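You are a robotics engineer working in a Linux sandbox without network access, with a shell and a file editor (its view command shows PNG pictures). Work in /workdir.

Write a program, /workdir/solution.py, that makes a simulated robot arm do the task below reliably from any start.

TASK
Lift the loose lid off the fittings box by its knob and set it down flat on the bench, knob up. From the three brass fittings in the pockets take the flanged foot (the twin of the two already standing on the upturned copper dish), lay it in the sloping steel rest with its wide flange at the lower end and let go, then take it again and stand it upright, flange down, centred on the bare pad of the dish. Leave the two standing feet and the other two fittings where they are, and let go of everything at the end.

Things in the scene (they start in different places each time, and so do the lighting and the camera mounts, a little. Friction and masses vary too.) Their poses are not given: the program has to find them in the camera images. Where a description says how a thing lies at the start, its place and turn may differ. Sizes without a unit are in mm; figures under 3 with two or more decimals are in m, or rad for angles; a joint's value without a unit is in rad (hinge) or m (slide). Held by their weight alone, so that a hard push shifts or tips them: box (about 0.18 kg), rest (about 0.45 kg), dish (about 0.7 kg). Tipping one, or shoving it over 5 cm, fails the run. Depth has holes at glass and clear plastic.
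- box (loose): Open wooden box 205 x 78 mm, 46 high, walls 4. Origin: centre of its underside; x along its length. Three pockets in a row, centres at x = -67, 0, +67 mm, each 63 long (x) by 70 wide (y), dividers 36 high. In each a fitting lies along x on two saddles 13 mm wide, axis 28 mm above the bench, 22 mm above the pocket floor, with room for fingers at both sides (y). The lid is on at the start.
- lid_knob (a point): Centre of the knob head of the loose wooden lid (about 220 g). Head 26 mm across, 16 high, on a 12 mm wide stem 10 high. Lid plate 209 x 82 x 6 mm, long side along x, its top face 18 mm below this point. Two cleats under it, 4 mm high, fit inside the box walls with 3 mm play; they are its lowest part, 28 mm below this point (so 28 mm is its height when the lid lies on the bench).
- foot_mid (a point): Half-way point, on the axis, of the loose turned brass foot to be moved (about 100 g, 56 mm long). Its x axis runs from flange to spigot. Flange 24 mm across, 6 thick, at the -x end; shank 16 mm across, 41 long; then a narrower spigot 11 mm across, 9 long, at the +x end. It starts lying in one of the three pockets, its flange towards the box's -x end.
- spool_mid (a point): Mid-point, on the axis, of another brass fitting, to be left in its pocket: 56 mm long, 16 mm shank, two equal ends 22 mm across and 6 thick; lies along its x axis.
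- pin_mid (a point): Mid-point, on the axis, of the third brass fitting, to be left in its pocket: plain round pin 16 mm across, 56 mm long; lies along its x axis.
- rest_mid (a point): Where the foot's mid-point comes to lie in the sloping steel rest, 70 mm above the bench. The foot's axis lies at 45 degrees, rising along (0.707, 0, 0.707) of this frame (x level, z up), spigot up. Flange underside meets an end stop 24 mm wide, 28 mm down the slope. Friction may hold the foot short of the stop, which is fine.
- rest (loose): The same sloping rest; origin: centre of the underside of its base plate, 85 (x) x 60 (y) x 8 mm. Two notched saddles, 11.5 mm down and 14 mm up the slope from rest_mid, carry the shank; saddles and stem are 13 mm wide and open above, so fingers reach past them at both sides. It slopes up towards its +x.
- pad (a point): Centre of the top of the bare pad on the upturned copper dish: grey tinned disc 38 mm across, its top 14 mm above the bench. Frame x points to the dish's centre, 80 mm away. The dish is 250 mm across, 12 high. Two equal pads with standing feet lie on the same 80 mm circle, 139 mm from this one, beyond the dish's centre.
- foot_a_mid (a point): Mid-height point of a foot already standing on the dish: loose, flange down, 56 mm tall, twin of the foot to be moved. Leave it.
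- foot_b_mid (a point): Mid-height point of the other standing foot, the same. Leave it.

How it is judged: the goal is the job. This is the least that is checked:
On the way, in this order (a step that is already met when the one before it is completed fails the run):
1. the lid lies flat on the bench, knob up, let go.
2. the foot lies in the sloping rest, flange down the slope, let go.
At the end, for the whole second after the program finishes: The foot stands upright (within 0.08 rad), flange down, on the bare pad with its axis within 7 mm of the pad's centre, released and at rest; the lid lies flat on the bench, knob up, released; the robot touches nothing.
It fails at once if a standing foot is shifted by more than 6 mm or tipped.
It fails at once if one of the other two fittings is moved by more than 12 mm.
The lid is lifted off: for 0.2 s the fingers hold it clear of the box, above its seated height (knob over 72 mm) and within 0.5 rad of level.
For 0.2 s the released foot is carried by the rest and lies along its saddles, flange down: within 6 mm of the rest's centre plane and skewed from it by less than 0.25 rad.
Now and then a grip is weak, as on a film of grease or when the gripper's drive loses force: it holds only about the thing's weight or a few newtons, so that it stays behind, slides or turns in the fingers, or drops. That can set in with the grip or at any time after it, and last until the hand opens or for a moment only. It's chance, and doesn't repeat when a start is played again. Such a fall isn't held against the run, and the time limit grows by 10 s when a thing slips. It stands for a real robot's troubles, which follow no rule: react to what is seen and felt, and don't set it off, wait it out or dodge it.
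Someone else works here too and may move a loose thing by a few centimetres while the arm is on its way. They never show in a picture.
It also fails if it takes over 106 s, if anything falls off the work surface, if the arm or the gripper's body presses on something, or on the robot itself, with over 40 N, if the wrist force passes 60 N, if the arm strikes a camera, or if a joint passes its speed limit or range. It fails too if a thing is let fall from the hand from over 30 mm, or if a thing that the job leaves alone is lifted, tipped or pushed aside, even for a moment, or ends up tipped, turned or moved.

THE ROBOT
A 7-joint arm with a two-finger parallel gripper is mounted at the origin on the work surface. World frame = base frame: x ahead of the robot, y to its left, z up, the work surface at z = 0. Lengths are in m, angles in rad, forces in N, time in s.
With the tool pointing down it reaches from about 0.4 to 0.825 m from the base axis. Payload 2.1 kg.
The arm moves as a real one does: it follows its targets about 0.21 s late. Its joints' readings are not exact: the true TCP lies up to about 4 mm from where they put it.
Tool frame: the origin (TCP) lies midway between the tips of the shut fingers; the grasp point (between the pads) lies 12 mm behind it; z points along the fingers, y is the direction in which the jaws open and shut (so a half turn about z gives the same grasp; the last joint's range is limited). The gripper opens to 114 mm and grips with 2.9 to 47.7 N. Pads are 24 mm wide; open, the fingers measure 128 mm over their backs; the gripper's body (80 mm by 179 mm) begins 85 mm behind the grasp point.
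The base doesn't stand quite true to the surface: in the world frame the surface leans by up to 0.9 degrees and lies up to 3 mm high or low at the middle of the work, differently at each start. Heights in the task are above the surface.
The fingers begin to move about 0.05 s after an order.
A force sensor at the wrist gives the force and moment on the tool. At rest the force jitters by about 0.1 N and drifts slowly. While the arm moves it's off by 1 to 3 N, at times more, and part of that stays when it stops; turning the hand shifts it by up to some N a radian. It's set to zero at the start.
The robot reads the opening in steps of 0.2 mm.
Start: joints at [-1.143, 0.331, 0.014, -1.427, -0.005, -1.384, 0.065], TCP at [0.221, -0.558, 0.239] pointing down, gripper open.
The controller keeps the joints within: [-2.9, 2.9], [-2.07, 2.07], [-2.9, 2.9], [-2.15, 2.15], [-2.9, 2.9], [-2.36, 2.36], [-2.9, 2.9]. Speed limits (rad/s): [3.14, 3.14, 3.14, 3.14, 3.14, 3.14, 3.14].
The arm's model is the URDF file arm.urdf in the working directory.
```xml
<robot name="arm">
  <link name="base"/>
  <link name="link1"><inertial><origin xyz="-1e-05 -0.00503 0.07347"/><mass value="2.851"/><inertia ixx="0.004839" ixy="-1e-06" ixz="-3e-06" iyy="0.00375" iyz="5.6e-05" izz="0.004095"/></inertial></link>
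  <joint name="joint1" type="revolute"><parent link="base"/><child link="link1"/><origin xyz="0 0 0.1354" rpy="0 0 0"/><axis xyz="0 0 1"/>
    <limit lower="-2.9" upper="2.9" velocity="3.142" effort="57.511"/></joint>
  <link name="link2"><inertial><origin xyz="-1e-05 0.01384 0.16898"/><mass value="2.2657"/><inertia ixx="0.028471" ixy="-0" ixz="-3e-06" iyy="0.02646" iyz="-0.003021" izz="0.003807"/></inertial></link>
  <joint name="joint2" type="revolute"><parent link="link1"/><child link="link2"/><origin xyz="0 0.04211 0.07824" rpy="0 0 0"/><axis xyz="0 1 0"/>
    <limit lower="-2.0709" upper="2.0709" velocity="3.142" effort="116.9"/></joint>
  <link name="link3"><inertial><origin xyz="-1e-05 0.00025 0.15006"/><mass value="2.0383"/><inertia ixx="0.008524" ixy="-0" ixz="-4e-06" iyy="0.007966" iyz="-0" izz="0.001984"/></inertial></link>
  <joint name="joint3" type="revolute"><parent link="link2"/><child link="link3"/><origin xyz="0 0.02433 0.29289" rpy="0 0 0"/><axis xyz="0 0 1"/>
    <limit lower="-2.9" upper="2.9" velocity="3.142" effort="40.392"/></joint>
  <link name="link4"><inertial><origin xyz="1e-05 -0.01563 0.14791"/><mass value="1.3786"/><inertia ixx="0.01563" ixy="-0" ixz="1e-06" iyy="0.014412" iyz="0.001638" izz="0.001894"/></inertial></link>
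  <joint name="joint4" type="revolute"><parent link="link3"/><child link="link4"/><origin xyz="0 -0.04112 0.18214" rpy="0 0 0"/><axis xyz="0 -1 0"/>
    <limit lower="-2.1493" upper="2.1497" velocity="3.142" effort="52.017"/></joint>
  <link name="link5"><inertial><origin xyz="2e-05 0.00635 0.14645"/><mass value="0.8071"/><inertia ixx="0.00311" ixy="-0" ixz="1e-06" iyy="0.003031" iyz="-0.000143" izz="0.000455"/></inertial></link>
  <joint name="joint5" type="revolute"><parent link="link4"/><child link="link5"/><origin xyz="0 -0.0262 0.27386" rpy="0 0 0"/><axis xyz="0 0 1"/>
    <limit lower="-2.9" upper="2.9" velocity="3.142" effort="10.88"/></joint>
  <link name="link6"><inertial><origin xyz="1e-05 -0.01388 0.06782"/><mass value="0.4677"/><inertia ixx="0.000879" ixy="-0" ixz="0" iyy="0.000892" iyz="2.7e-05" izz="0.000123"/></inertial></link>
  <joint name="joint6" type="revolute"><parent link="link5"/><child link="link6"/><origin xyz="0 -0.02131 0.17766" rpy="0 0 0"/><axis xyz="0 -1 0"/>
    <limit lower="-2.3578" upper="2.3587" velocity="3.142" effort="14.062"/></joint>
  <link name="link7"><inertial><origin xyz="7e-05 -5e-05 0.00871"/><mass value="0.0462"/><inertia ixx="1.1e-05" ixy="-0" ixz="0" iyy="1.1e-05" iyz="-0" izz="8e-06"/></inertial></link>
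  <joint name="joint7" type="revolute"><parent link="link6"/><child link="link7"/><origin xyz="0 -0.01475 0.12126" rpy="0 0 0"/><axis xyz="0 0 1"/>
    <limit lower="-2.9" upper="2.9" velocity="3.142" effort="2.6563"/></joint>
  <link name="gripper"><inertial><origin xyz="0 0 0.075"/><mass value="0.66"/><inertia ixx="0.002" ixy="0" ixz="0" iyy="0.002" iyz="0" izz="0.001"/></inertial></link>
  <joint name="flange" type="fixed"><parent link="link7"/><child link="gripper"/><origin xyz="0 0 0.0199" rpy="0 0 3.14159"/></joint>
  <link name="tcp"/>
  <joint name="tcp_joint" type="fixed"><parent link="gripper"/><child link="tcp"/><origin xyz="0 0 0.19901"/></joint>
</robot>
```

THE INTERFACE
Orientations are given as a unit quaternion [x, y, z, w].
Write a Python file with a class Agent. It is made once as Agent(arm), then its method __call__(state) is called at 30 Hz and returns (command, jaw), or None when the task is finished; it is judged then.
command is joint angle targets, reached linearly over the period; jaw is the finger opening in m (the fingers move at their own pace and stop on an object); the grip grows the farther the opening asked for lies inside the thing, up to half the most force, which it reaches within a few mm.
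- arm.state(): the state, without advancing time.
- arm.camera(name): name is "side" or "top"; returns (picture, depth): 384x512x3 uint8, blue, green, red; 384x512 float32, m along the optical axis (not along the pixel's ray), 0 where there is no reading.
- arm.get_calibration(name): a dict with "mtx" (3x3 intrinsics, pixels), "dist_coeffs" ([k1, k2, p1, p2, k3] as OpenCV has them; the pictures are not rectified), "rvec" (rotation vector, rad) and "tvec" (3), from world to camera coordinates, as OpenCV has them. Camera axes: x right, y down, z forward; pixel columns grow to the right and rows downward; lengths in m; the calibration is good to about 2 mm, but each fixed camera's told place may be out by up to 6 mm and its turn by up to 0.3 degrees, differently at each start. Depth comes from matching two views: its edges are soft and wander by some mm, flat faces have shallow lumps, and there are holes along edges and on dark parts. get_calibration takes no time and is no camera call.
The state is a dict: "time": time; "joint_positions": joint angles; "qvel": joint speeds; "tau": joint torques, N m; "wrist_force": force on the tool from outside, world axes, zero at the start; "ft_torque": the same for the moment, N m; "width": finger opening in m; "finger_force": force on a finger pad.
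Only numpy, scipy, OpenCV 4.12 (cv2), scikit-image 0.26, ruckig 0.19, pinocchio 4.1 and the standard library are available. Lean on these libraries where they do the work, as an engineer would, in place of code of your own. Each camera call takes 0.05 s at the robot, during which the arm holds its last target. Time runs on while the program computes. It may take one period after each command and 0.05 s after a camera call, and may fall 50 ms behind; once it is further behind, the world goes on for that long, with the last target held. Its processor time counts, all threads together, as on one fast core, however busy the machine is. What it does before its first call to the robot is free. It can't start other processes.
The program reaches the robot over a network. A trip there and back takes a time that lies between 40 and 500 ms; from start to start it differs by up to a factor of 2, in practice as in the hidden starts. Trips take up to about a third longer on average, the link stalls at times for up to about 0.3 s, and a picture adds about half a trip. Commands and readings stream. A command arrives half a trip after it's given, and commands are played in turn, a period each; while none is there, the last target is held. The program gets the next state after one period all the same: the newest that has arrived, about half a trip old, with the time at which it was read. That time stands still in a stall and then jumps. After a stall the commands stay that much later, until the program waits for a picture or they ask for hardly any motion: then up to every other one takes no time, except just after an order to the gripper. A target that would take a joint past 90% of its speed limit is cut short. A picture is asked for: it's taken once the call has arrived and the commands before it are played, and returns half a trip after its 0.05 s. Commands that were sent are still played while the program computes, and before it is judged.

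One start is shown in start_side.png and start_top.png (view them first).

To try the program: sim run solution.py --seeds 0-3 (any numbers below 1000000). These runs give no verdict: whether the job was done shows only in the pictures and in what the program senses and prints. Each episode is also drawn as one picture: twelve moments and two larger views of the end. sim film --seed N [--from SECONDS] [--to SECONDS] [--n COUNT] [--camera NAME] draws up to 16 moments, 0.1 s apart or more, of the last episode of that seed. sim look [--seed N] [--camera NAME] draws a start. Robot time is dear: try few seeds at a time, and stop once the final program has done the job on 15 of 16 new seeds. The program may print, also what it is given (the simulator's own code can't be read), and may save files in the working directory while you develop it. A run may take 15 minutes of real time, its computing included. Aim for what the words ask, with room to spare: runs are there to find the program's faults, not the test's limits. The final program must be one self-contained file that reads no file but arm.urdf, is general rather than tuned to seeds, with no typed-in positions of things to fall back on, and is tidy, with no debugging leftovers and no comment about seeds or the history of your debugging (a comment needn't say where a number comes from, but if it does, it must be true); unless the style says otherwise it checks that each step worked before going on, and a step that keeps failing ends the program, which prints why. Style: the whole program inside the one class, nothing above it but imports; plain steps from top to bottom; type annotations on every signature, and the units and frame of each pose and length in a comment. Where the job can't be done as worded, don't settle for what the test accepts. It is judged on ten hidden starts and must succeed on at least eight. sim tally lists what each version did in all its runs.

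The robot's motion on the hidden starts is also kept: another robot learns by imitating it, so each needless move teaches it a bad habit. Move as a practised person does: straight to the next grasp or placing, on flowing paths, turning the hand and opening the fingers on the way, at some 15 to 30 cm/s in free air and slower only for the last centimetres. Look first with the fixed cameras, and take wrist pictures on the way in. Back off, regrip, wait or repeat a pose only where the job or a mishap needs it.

View /workdir/start_side.png

View /workdir/start_top.png

```bash
cd /workdir; ls -la; sim --help; sim run --help; sim look --help; sim film --help; nproc; python -V
```

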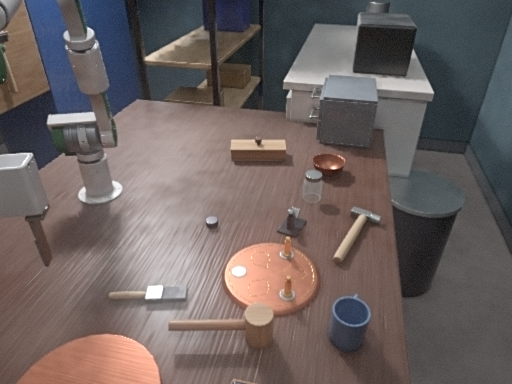

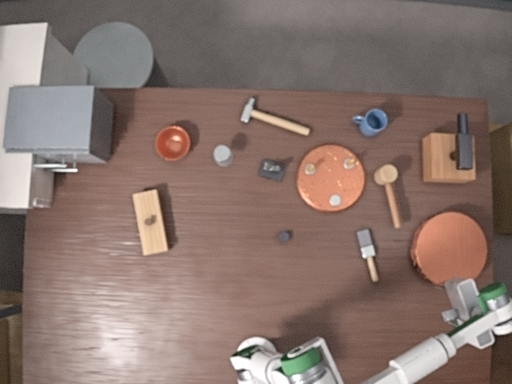

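```text
total 560
drwxr-xr-x  3 agent agent   4096 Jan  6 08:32 .
drwxr-xr-x 23 root  root    4096 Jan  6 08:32 ..
-rw-r--r--  1 agent agent   3466 Jan  1  1970 arm.urdf
drwxr-xr-x  2 agent agent   4096 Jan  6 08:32 pics
-rw-r--r--  1 agent agent 283140 Jan  1  1970 start_side.png
-rw-r--r--  1 agent agent 269025 Jan  1  1970 start_top.png
usage: sim [-h] {run,look,film,tally} ...

positional arguments:
  {run,look,film,tally}

options:
  -h, --help            show this help message and exit
usage: sim run [-h] [--seeds SEEDS] [--film] program

positional arguments:
  program

options:
  -h, --help     show this help message and exit
  --seeds SEEDS
  --film
usage: sim look [-h] [--seed SEED] [--camera CAMERA]

options:
  -h, --help       show this help message and exit
  --seed SEED
  --camera CAMERA
usage: sim film [-h] [--seed SEED] [--from START] [--to STOP] [--n N]
                [--camera CAMERA]

options:
  -h, --help       show this help message and exit
  --seed SEED
  --from START
  --to STOP
  --n N
  --camera CAMERA
4
Python 3.13.15
```

```bash
cd /workdir; ls pics; cat arm.urdf | head -5; sim tally; for s in 1 2 3; do sim look --seed $s; done; ls pics; python -c "import matplotlib" ; pip list 2>/dev/null
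```

```text
<robot name="arm">
  <link name="base"/>
  <link name="link1"><inertial><origin xyz="-1e-05 -0.00503 0.07347"/><mass value="2.851"/><inertia ixx="0.004839" ixy="-1e-06" ixz="-3e-06" iyy="0.00375" iyz="5.6e-05" izz="0.004095"/></inertial></link>
  <joint name="joint1" type="revolute"><parent link="base"/><child link="link1"/><origin xyz="0 0 0.1354" rpy="0 0 0"/><axis xyz="0 0 1"/>
    <limit lower="-2.9" upper="2.9" velocity="3.142" effort="57.511"/></joint>
no runs yet
picture: /workdir/pics/look_1.png
picture: /workdir/pics/look_2.png
picture: /workdir/pics/look_3.png
look_1.png
look_2.png
look_3.png
Traceback (most recent call last):
  File "<string>", line 1, in <module>
    import matplotlib
ModuleNotFoundError: No module named 'matplotlib'
```

View /workdir/pics/look_1.png

View /workdir/pics/look_2.png

View /workdir/pics/look_3.png

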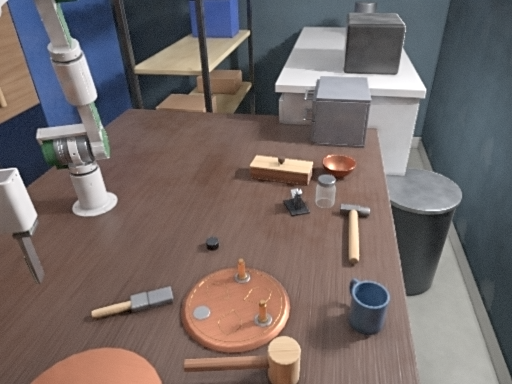

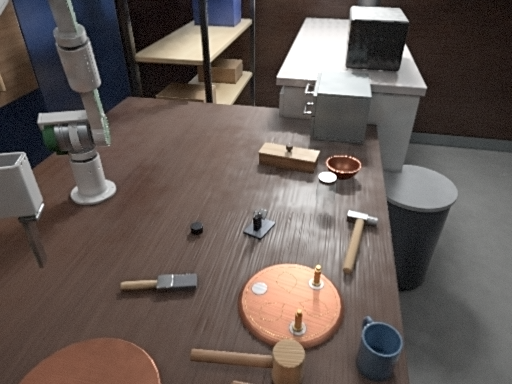

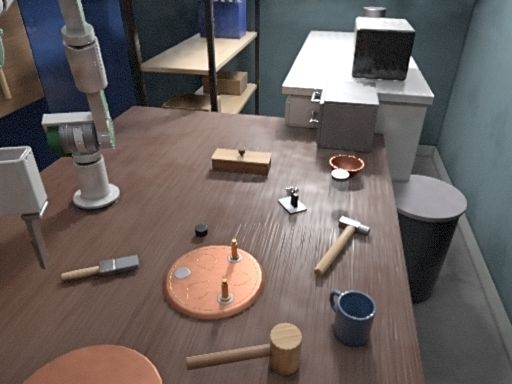

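```bash
mkdir -p /workdir/dev /workdir/data; cd /workdir; cat > dev/cap.py <<'E'
import numpy as np, pickle, time, glob
class Agent:
    def __init__(s, arm):
        s.arm=arm
    def __call__(s, st):
        d={'state':st,'cal':{n:s.arm.get_calibration(n) for n in('top','side')},'top':[],'side':[]}
        for i in range(3):
            for n in('top','side'):
                d[n].append(s.arm.camera(n)); print(n,s.arm.state()['time'])
        k=len(glob.glob('/workdir/data/cap_*'))
        fn='/workdir/data/cap_%03d_%d.pkl'%(k,time.time_ns()%100000)
        pickle.dump(d,open(fn,'wb')); print(fn); 
        if k==0: print(st,d['cal'])
        return None
E
time sim run dev/cap.py --seeds 0-3; ls data pics
```

```text
seed 0: ran (3.28 s)
  peaks (forces smoothed over 0.04 s; joint_speed as a share of its limit): {'wrist_N': 0.3, 'joint_speed': 0.0}
  printed:
    top 0.225
    side 0.5583
    top 0.8667
    side 1.2
    top 1.5167
    side 1.9
    /workdir/data/cap_003_60786.pkl
seed 1: ran (3.32 s)
  peaks (forces smoothed over 0.04 s; joint_speed as a share of its limit): {'wrist_N': 0.51, 'joint_speed': 0.01}
  printed:
    top 0.2333
    side 0.5083
    top 0.9
    side 1.2417
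    top 1.5917
    side 1.9167
    /workdir/data/cap_002_11513.pkl
seed 2: ran (2.63 s)
  peaks (forces smoothed over 0.04 s; joint_speed as a share of its limit): {'wrist_N': 0.18, 'joint_speed': 0.0}
  printed:
    top 0.2333
    side 0.4417
    top 0.65
    side 0.8583
    top 1.0667
    side 1.2833
    /workdir/data/cap_001_32675.pkl
seed 3: ran (2.63 s)
  peaks (forces smoothed over 0.04 s; joint_speed as a share of its limit): {'wrist_N': 0.38, 'joint_speed': 0.01}
  printed:
    top 0.1583
    side 0.4
    top 0.6083
    side 0.825
    top 1.0417
    side 1.2667
    /workdir/data/cap_000_93685.pkl
    {'time': 0.0, 'joint_positions': array([-1.14166532e+00,  3.30610474e-01,  1.73858409e-02, -1.43148862e+00,
           -1.63860639e-04, -1.38362015e+00,  6.70282833e-02]), 'qvel': array([ 0.00658414,  0.00155307, -0.00058557, -0.00219474,  0.00607353,
           -0.00191477,  0.00044603]), 'tau': array([ -0.37840258, -23.98417807,  -1.15095715,  10.05928118,
            -0.40961085,  -0.28195862,   0.02682443]), 'wrist_force': array([0., 0., 0.]), 'ft_torque': array([-0.00351583, -0.00488764, -0.00747405]), 'finger_force': 0.0, 'width': 0.113471} {'top': {'mtx': array([[432.53828079,   0.        , 261.98923269],
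           [  0.        , 432.53828079, 197.48242881],
           [  0.        ,   0.        ,   1.        ]]), 'dist_coeffs': array([-0.14637143,  0.        ,  0.        ,  0.        ,  0.        ]), 'rvec': array([ 2.18656455, -2.13694064,  0.10321547]), 'tvec': array([0.01200174, 0.53704463, 1.44985007])}, 'side': {'mtx': array([[386.81720018,   0.        , 260.48005162],
           [  0.        , 386.81720018, 196.25262581],
           [  0.        ,   0.        ,   1.        ]]), 'dist_coeffs': array([-0.02108394,  0.        ,  0.        ,  0.        ,  0.        ]), 'rvec': array([ 2.13173099,  0.22312285, -0.08990301]), 'tvec': array([-0.53165581, -0.00430662,  1.23531492])}}
4 run
data:
cap_000_93685.pkl
cap_001_32675.pkl
cap_002_11513.pkl
cap_003_60786.pkl

pics:
look_1.png
look_2.png
look_3.png

real	0m6.103s
user	0m0.024s
sys	0m0.004s
```

```bash
cd /workdir; mv data/cap_003* data/s0.pkl; mv data/cap_002* data/s1.pkl; mv data/cap_001* data/s2.pkl; mv data/cap_000* data/s3.pkl
cat > dev/view.py <<'E'
import numpy as np, pickle, cv2, sys
def cloud(dep,cal):
    v,u=np.mgrid[:384,:512]
    n=cv2.undistortPoints(np.stack([u,v],-1).reshape(-1,1,2).astype(np.float64),cal['mtx'],cal['dist_coeffs']).reshape(384,512,2)
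    pc=np.dstack([n,np.ones((384,512))])*dep[...,None]
    R=cv2.Rodrigues(cal['rvec'])[0]
    return (pc-cal['tvec'])@R
if __name__=='__main__':
    d=pickle.load(open(sys.argv[1],'rb'))
    out=[]
    for n in('top','side'):
        im,dep=d[n][0]; P=cloud(dep,d['cal'][n])
        R=cv2.Rodrigues(d['cal'][n]['rvec'])[0]; print(n,-R.T@d['cal'][n]['tvec'])
        h=cv2.applyColorMap(np.clip((P[...,2]+.02)/.12*255,0,255).astype(np.uint8),cv2.COLORMAP_TURBO); h[dep==0]=0
        out.append(np.hstack([im,h]))
        dd=d[n][1][1]-dep; ok=(dep>0)&(d[n][1][1]>0)&(abs(P[...,2])<.02); print(np.std(dd[ok]), np.median(abs(dd[ok])), np.std(d[n][1][0].astype(float)-im))
    cv2.imwrite('/workdir/pics/v.png',cv2.resize(np.vstack(out),None,fx=1.8,fy=1.8,interpolation=cv2.INTER_NEAREST))
E
python dev/view.py data/s0.pkl
```

View /workdir/pics/v.png

```text
top [ 0.39614592 -0.00974544  1.47861123]
0.0053755827 0.0034829378 3.1694709136985146
side [ 0.73985438 -0.9475255   0.67434731]
0.006175917 0.0027986765 3.691831656964595
```

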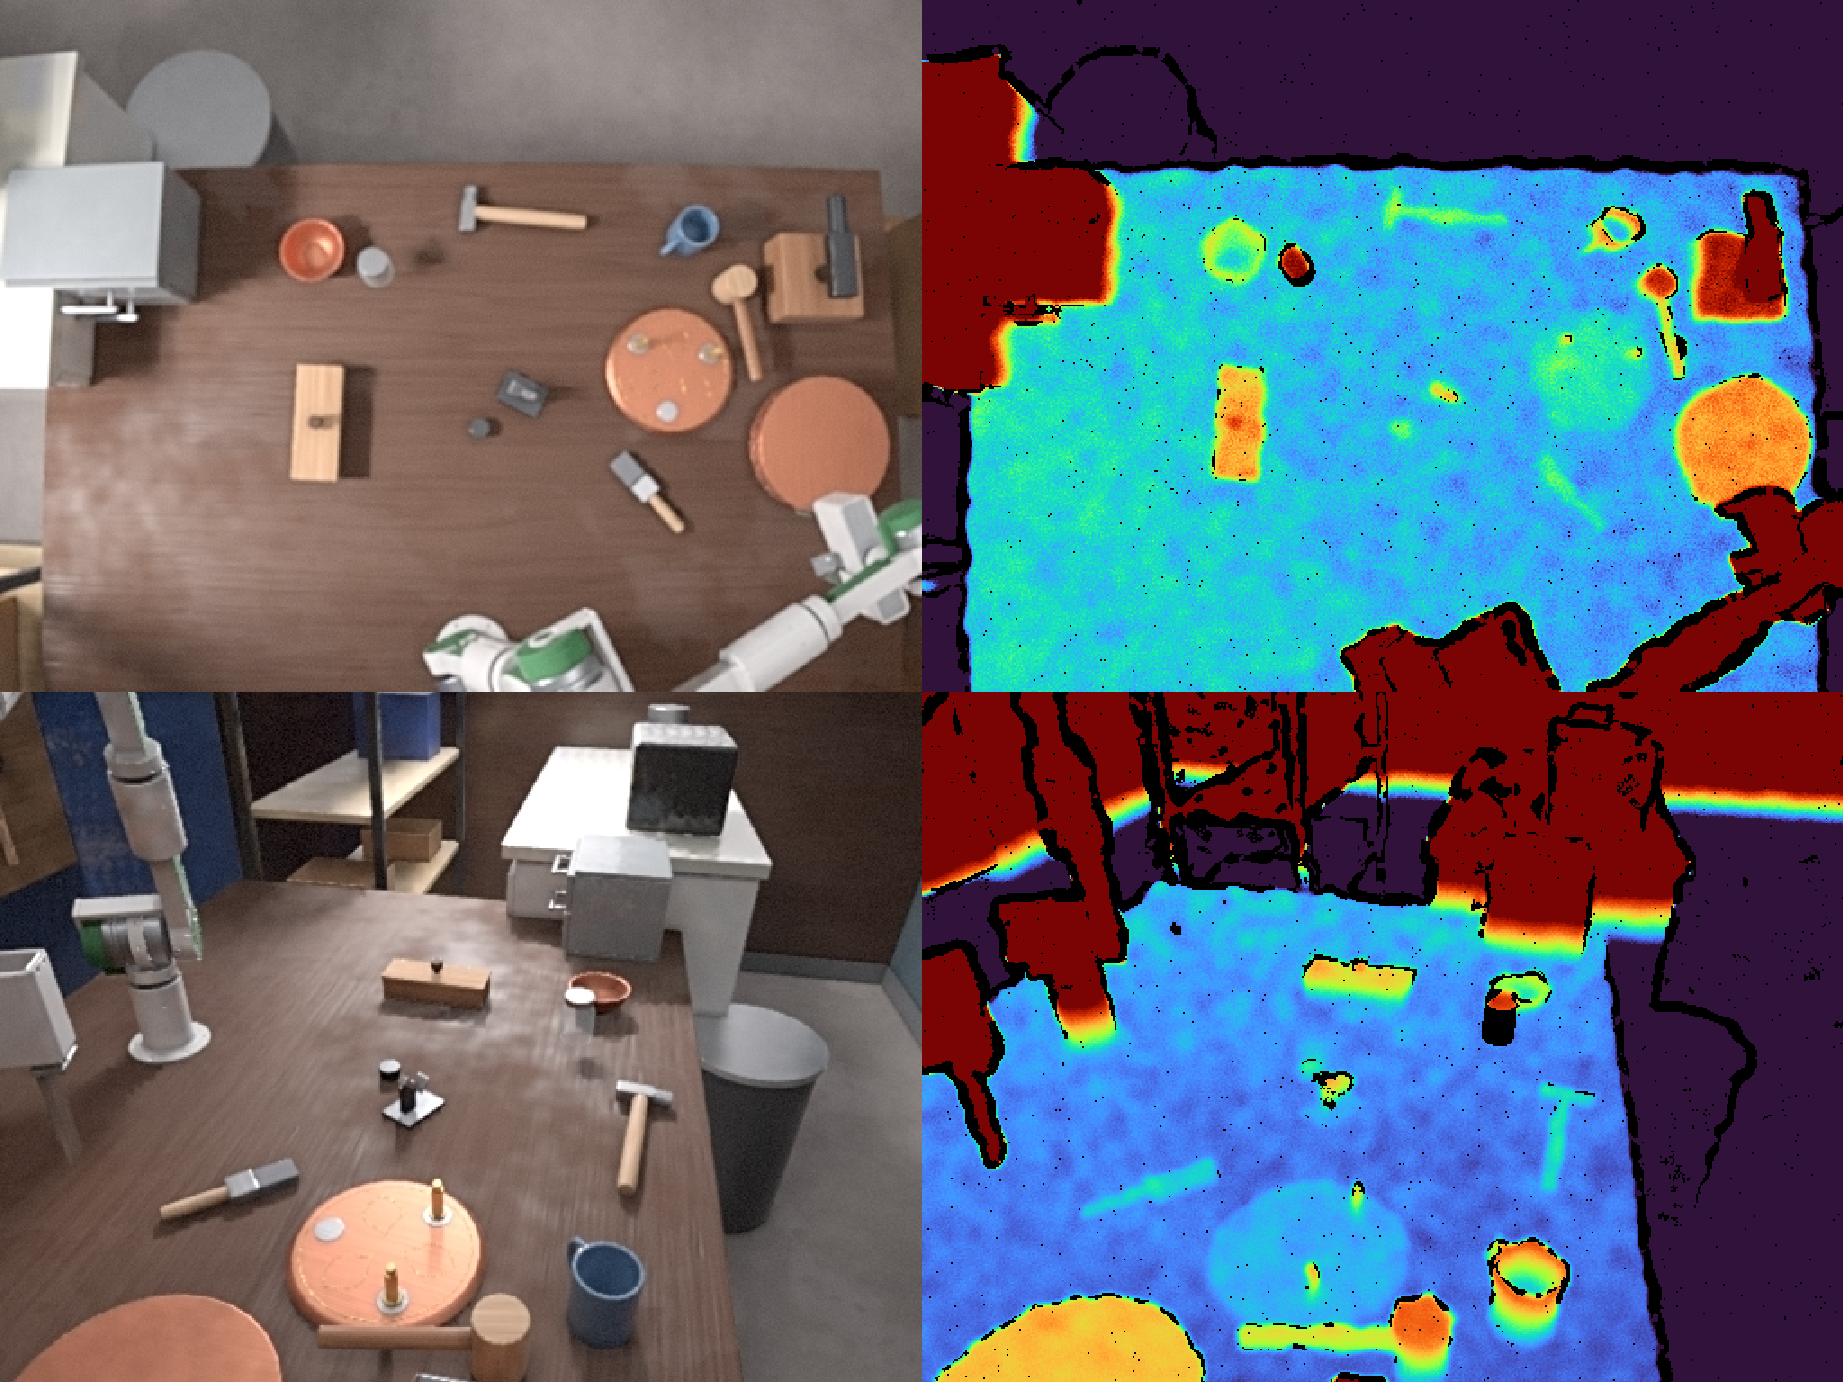

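```bash
cd /workdir; cat > dev/cap.py <<'E'
import numpy as np, pickle, time, glob
class Agent:
    def __init__(s, arm):
        s.arm=arm
    def __call__(s, st):
        d={'state':st,'cal':{n:s.arm.get_calibration(n) for n in('top','side')},'top':[],'side':[]}
        for n in('top','side'):
            d[n].append(s.arm.camera(n))
        fn='/workdir/data/cap_%d.pkl'%(time.time_ns())
        pickle.dump(d,open(fn,'wb')); print(fn, s.arm.state()['time']); 
        return None
E
cat > dev/run.py <<'E'
import subprocess,sys,re,os
prog,seeds,pre=sys.argv[1:4]
o=subprocess.run(['sim','run',prog,'--seeds',seeds],capture_output=True,text=True); t=o.stdout+o.stderr
for l in t.splitlines():
    m=re.match(r'seed (\d+)',l)
    if m: s=m[1]
    m=re.search(r'/workdir/data/cap_\d+.pkl',l)
    if m and os.path.exists(m[0]): os.rename(m[0],f'/workdir/data/{pre}{s}.pkl')
print(t)
E
python dev/run.py dev/cap.py 4-19 s | grep -v peaks | grep -v printed
cat > dev/mont.py <<'E'
import pickle,cv2,numpy as np
ims=[pickle.load(open(f'data/s{i}.pkl','rb'))['top'][0][0][70:330] for i in range(20)]
cv2.imwrite('pics/v.png',np.vstack([np.hstack(ims[i:i+4]) for i in range(0,20,4)]))
E
python dev/mont.py
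```

View /workdir/pics/v.png

```text
seed 4: ran (1.93 s)
    /workdir/data/cap_1799224505244941111.pkl 0.5583
seed 5: ran (2.07 s)
    /workdir/data/cap_1799224505240445978.pkl 0.7
seed 6: ran (1.73 s)
    /workdir/data/cap_1799224505200240059.pkl 0.3833
seed 7: ran (1.78 s)
    /workdir/data/cap_1799224505043539367.pkl 0.425
seed 8: ran (1.82 s)
    /workdir/data/cap_1799224508815540205.pkl 0.4667
seed 9: ran (1.82 s)
    /workdir/data/cap_1799224508826615583.pkl 0.45
seed 10: ran (1.78 s)
    /workdir/data/cap_1799224508816971196.pkl 0.4083
seed 11: ran (1.72 s)
    /workdir/data/cap_1799224509194240406.pkl 0.3667
seed 12: ran (1.83 s)
    /workdir/data/cap_1799224512624641959.pkl 0.45
seed 13: ran (1.84 s)
    /workdir/data/cap_1799224512257271387.pkl 0.4667
seed 14: ran (1.97 s)
    /workdir/data/cap_1799224512687914455.pkl 0.5917
seed 15: ran (1.95 s)
    /workdir/data/cap_1799224512832087848.pkl 0.5583
seed 16: ran (1.83 s)
    /workdir/data/cap_1799224515696230266.pkl 0.4583
seed 17: ran (1.79 s)
    /workdir/data/cap_1799224516124490723.pkl 0.4333
seed 18: ran (1.85 s)
    /workdir/data/cap_1799224515969198262.pkl 0.475
seed 19: ran (1.92 s)
    /workdir/data/cap_1799224516643492194.pkl 0.55
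16 run
```

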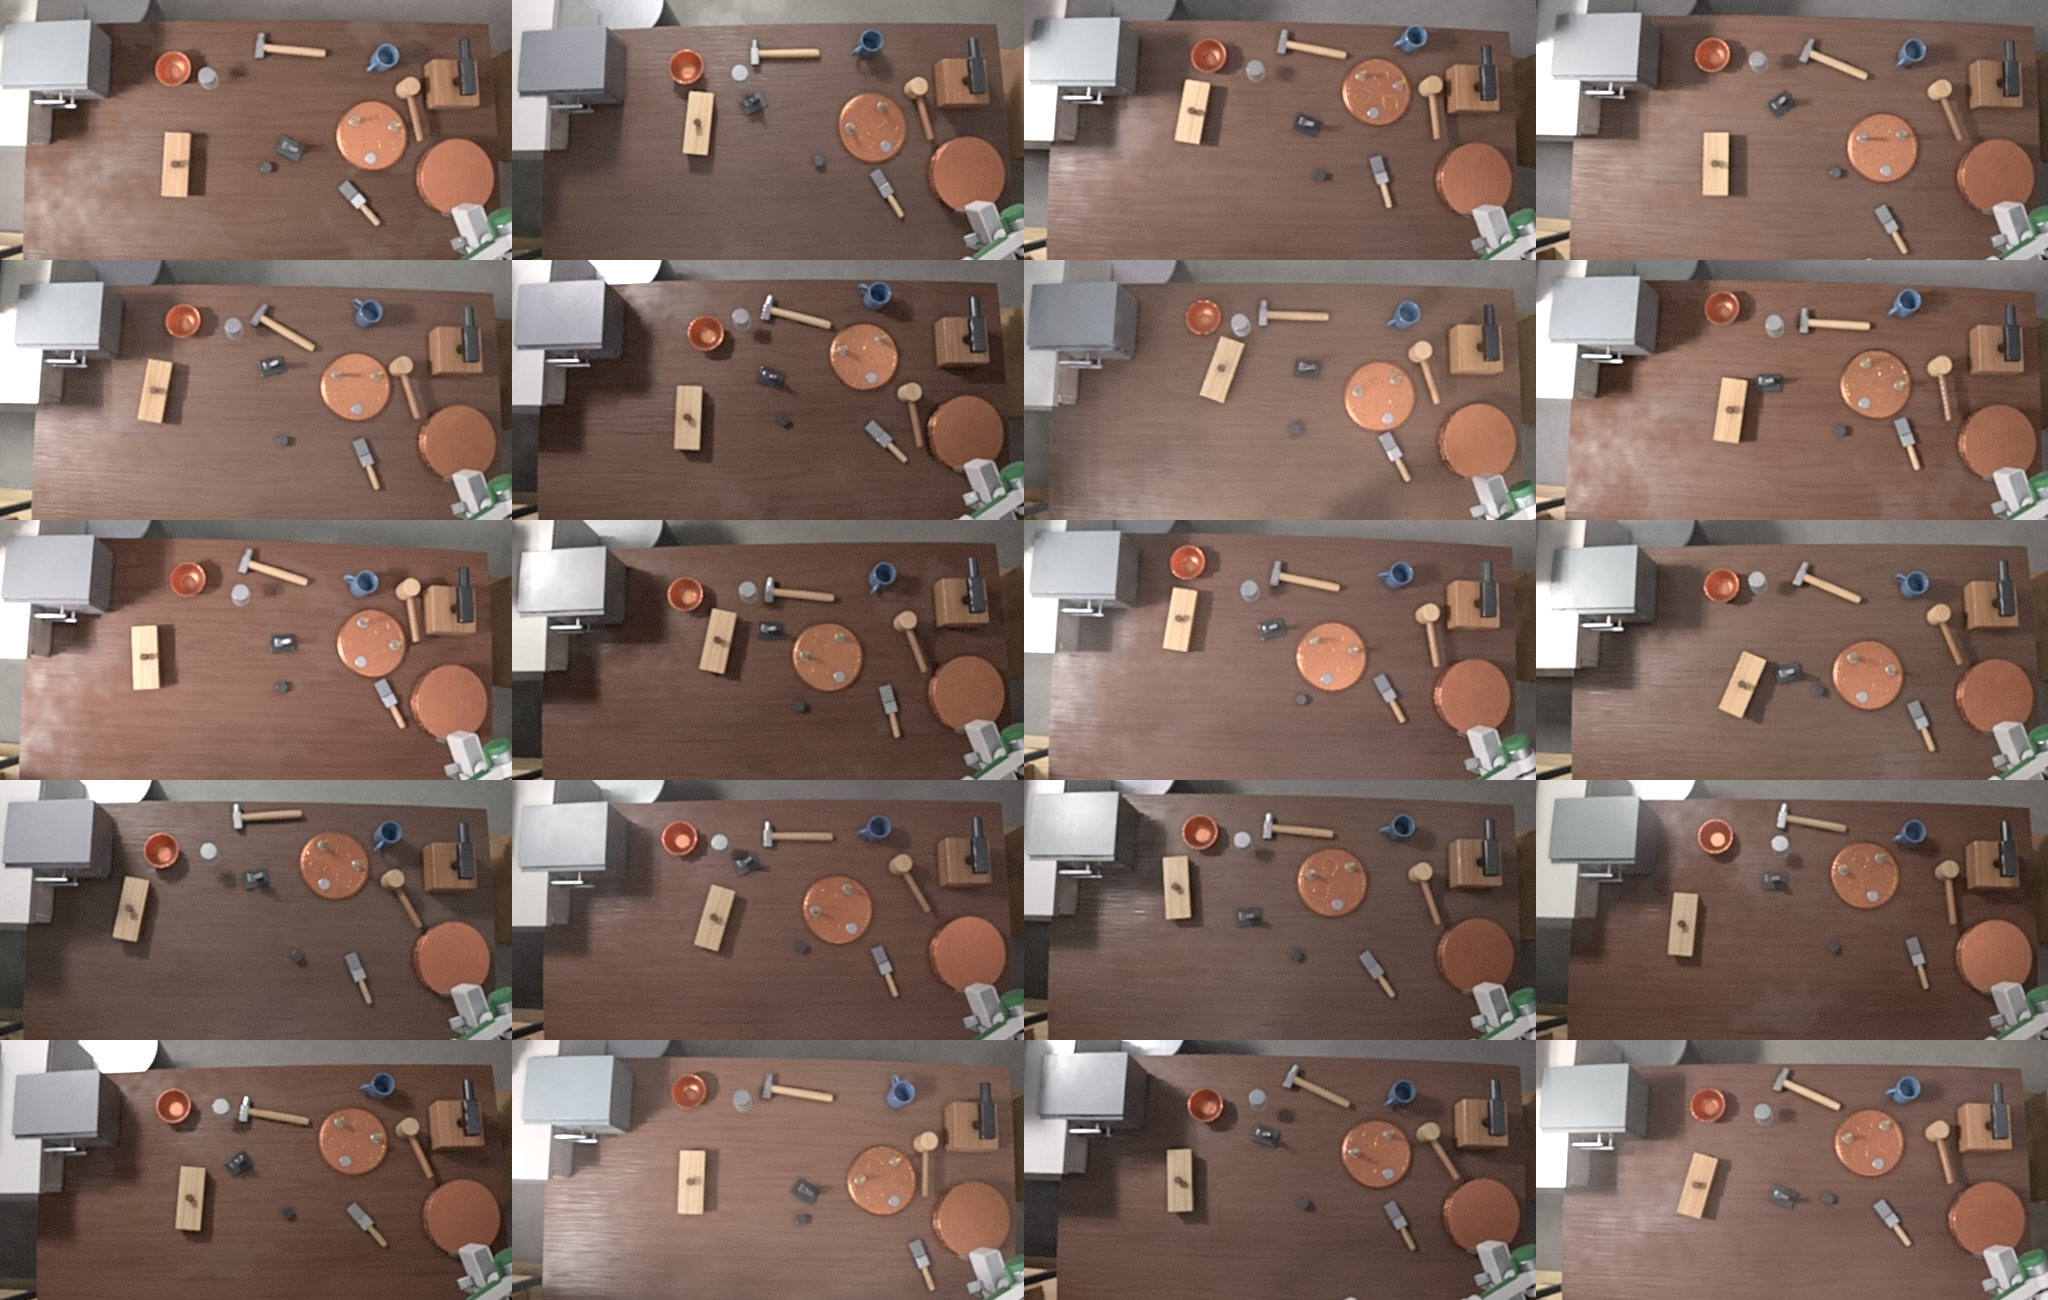

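```bash
cd /workdir; cat > dev/restzoom.py <<'E'
import pickle,cv2,numpy as np,sys
sys.path.insert(0,'dev')
from view import cloud
px=[(290,148),(752,103),(1306,124),(1781,103),(272,366),(771,377),(1307,368),(1769,382),(283,643),(770,631),(1271,628),(1788,673),(256,880),(746,863),(1249,917),(1774,881),(238,1163),(805,1190),(1266,1136),(1783,1196)]
T=[];S=[];G=[]
for i,(u,v) in enumerate(px):
    d=pickle.load(open(f'data/s{i}.pkl','rb')); u%=512; v=v%260+70
    im,dep=d['top'][0]; P=cloud(dep,d['cal']['top'])[v-2:v+3,u-2:u+3][dep[v-2:v+3,u-2:u+3]>0].mean(0); P[2]=.035; G.append(P)
    c=d['cal']['side']; a,b=cv2.projectPoints(P[None],c['rvec'],c['tvec'],c['mtx'],c['dist_coeffs'])[0].ravel().astype(int)
    f=lambda x:cv2.resize((255*(x/255.)**.7).astype(np.uint8),None,fx=6,fy=6,interpolation=cv2.INTER_CUBIC)
    T.append(np.vstack([f(im[v-20:v+20,u-24:u+24]),f(d['side'][0][0][b-24:b+24,a-24:a+24])]))
np.save('data/restguess.npy',G); print(np.round(G,3))
cv2.imwrite('pics/v.png',np.vstack([np.hstack(T[i:i+6]) for i in range(0,18,6)]))
E
python dev/restzoom.py; sim look --seed 0 --camera foo
```

View /workdir/pics/v.png

```text
[[ 0.487 -0.093  0.035]
 [ 0.637  0.087  0.035]
 [ 0.57  -0.068  0.035]
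 [ 0.621  0.085  0.035]
 [ 0.636 -0.011  0.035]
 [ 0.581  0.011  0.035]
 [ 0.628 -0.073  0.035]
 [ 0.573  0.123  0.035]
 [ 0.569 -0.081  0.035]
 [ 0.624  0.019  0.035]
 [ 0.599  0.052  0.035]
 [ 0.464  0.055  0.035]
 [ 0.649  0.025  0.035]
 [ 0.713  0.11   0.035]
 [ 0.497  0.128  0.035]
 [ 0.633  0.11   0.035]
 [ 0.58   0.098  0.035]
 [ 0.467 -0.075  0.035]
 [ 0.64   0.096  0.035]
 [ 0.472  0.053  0.035]]
refused: cameras: side, top
```

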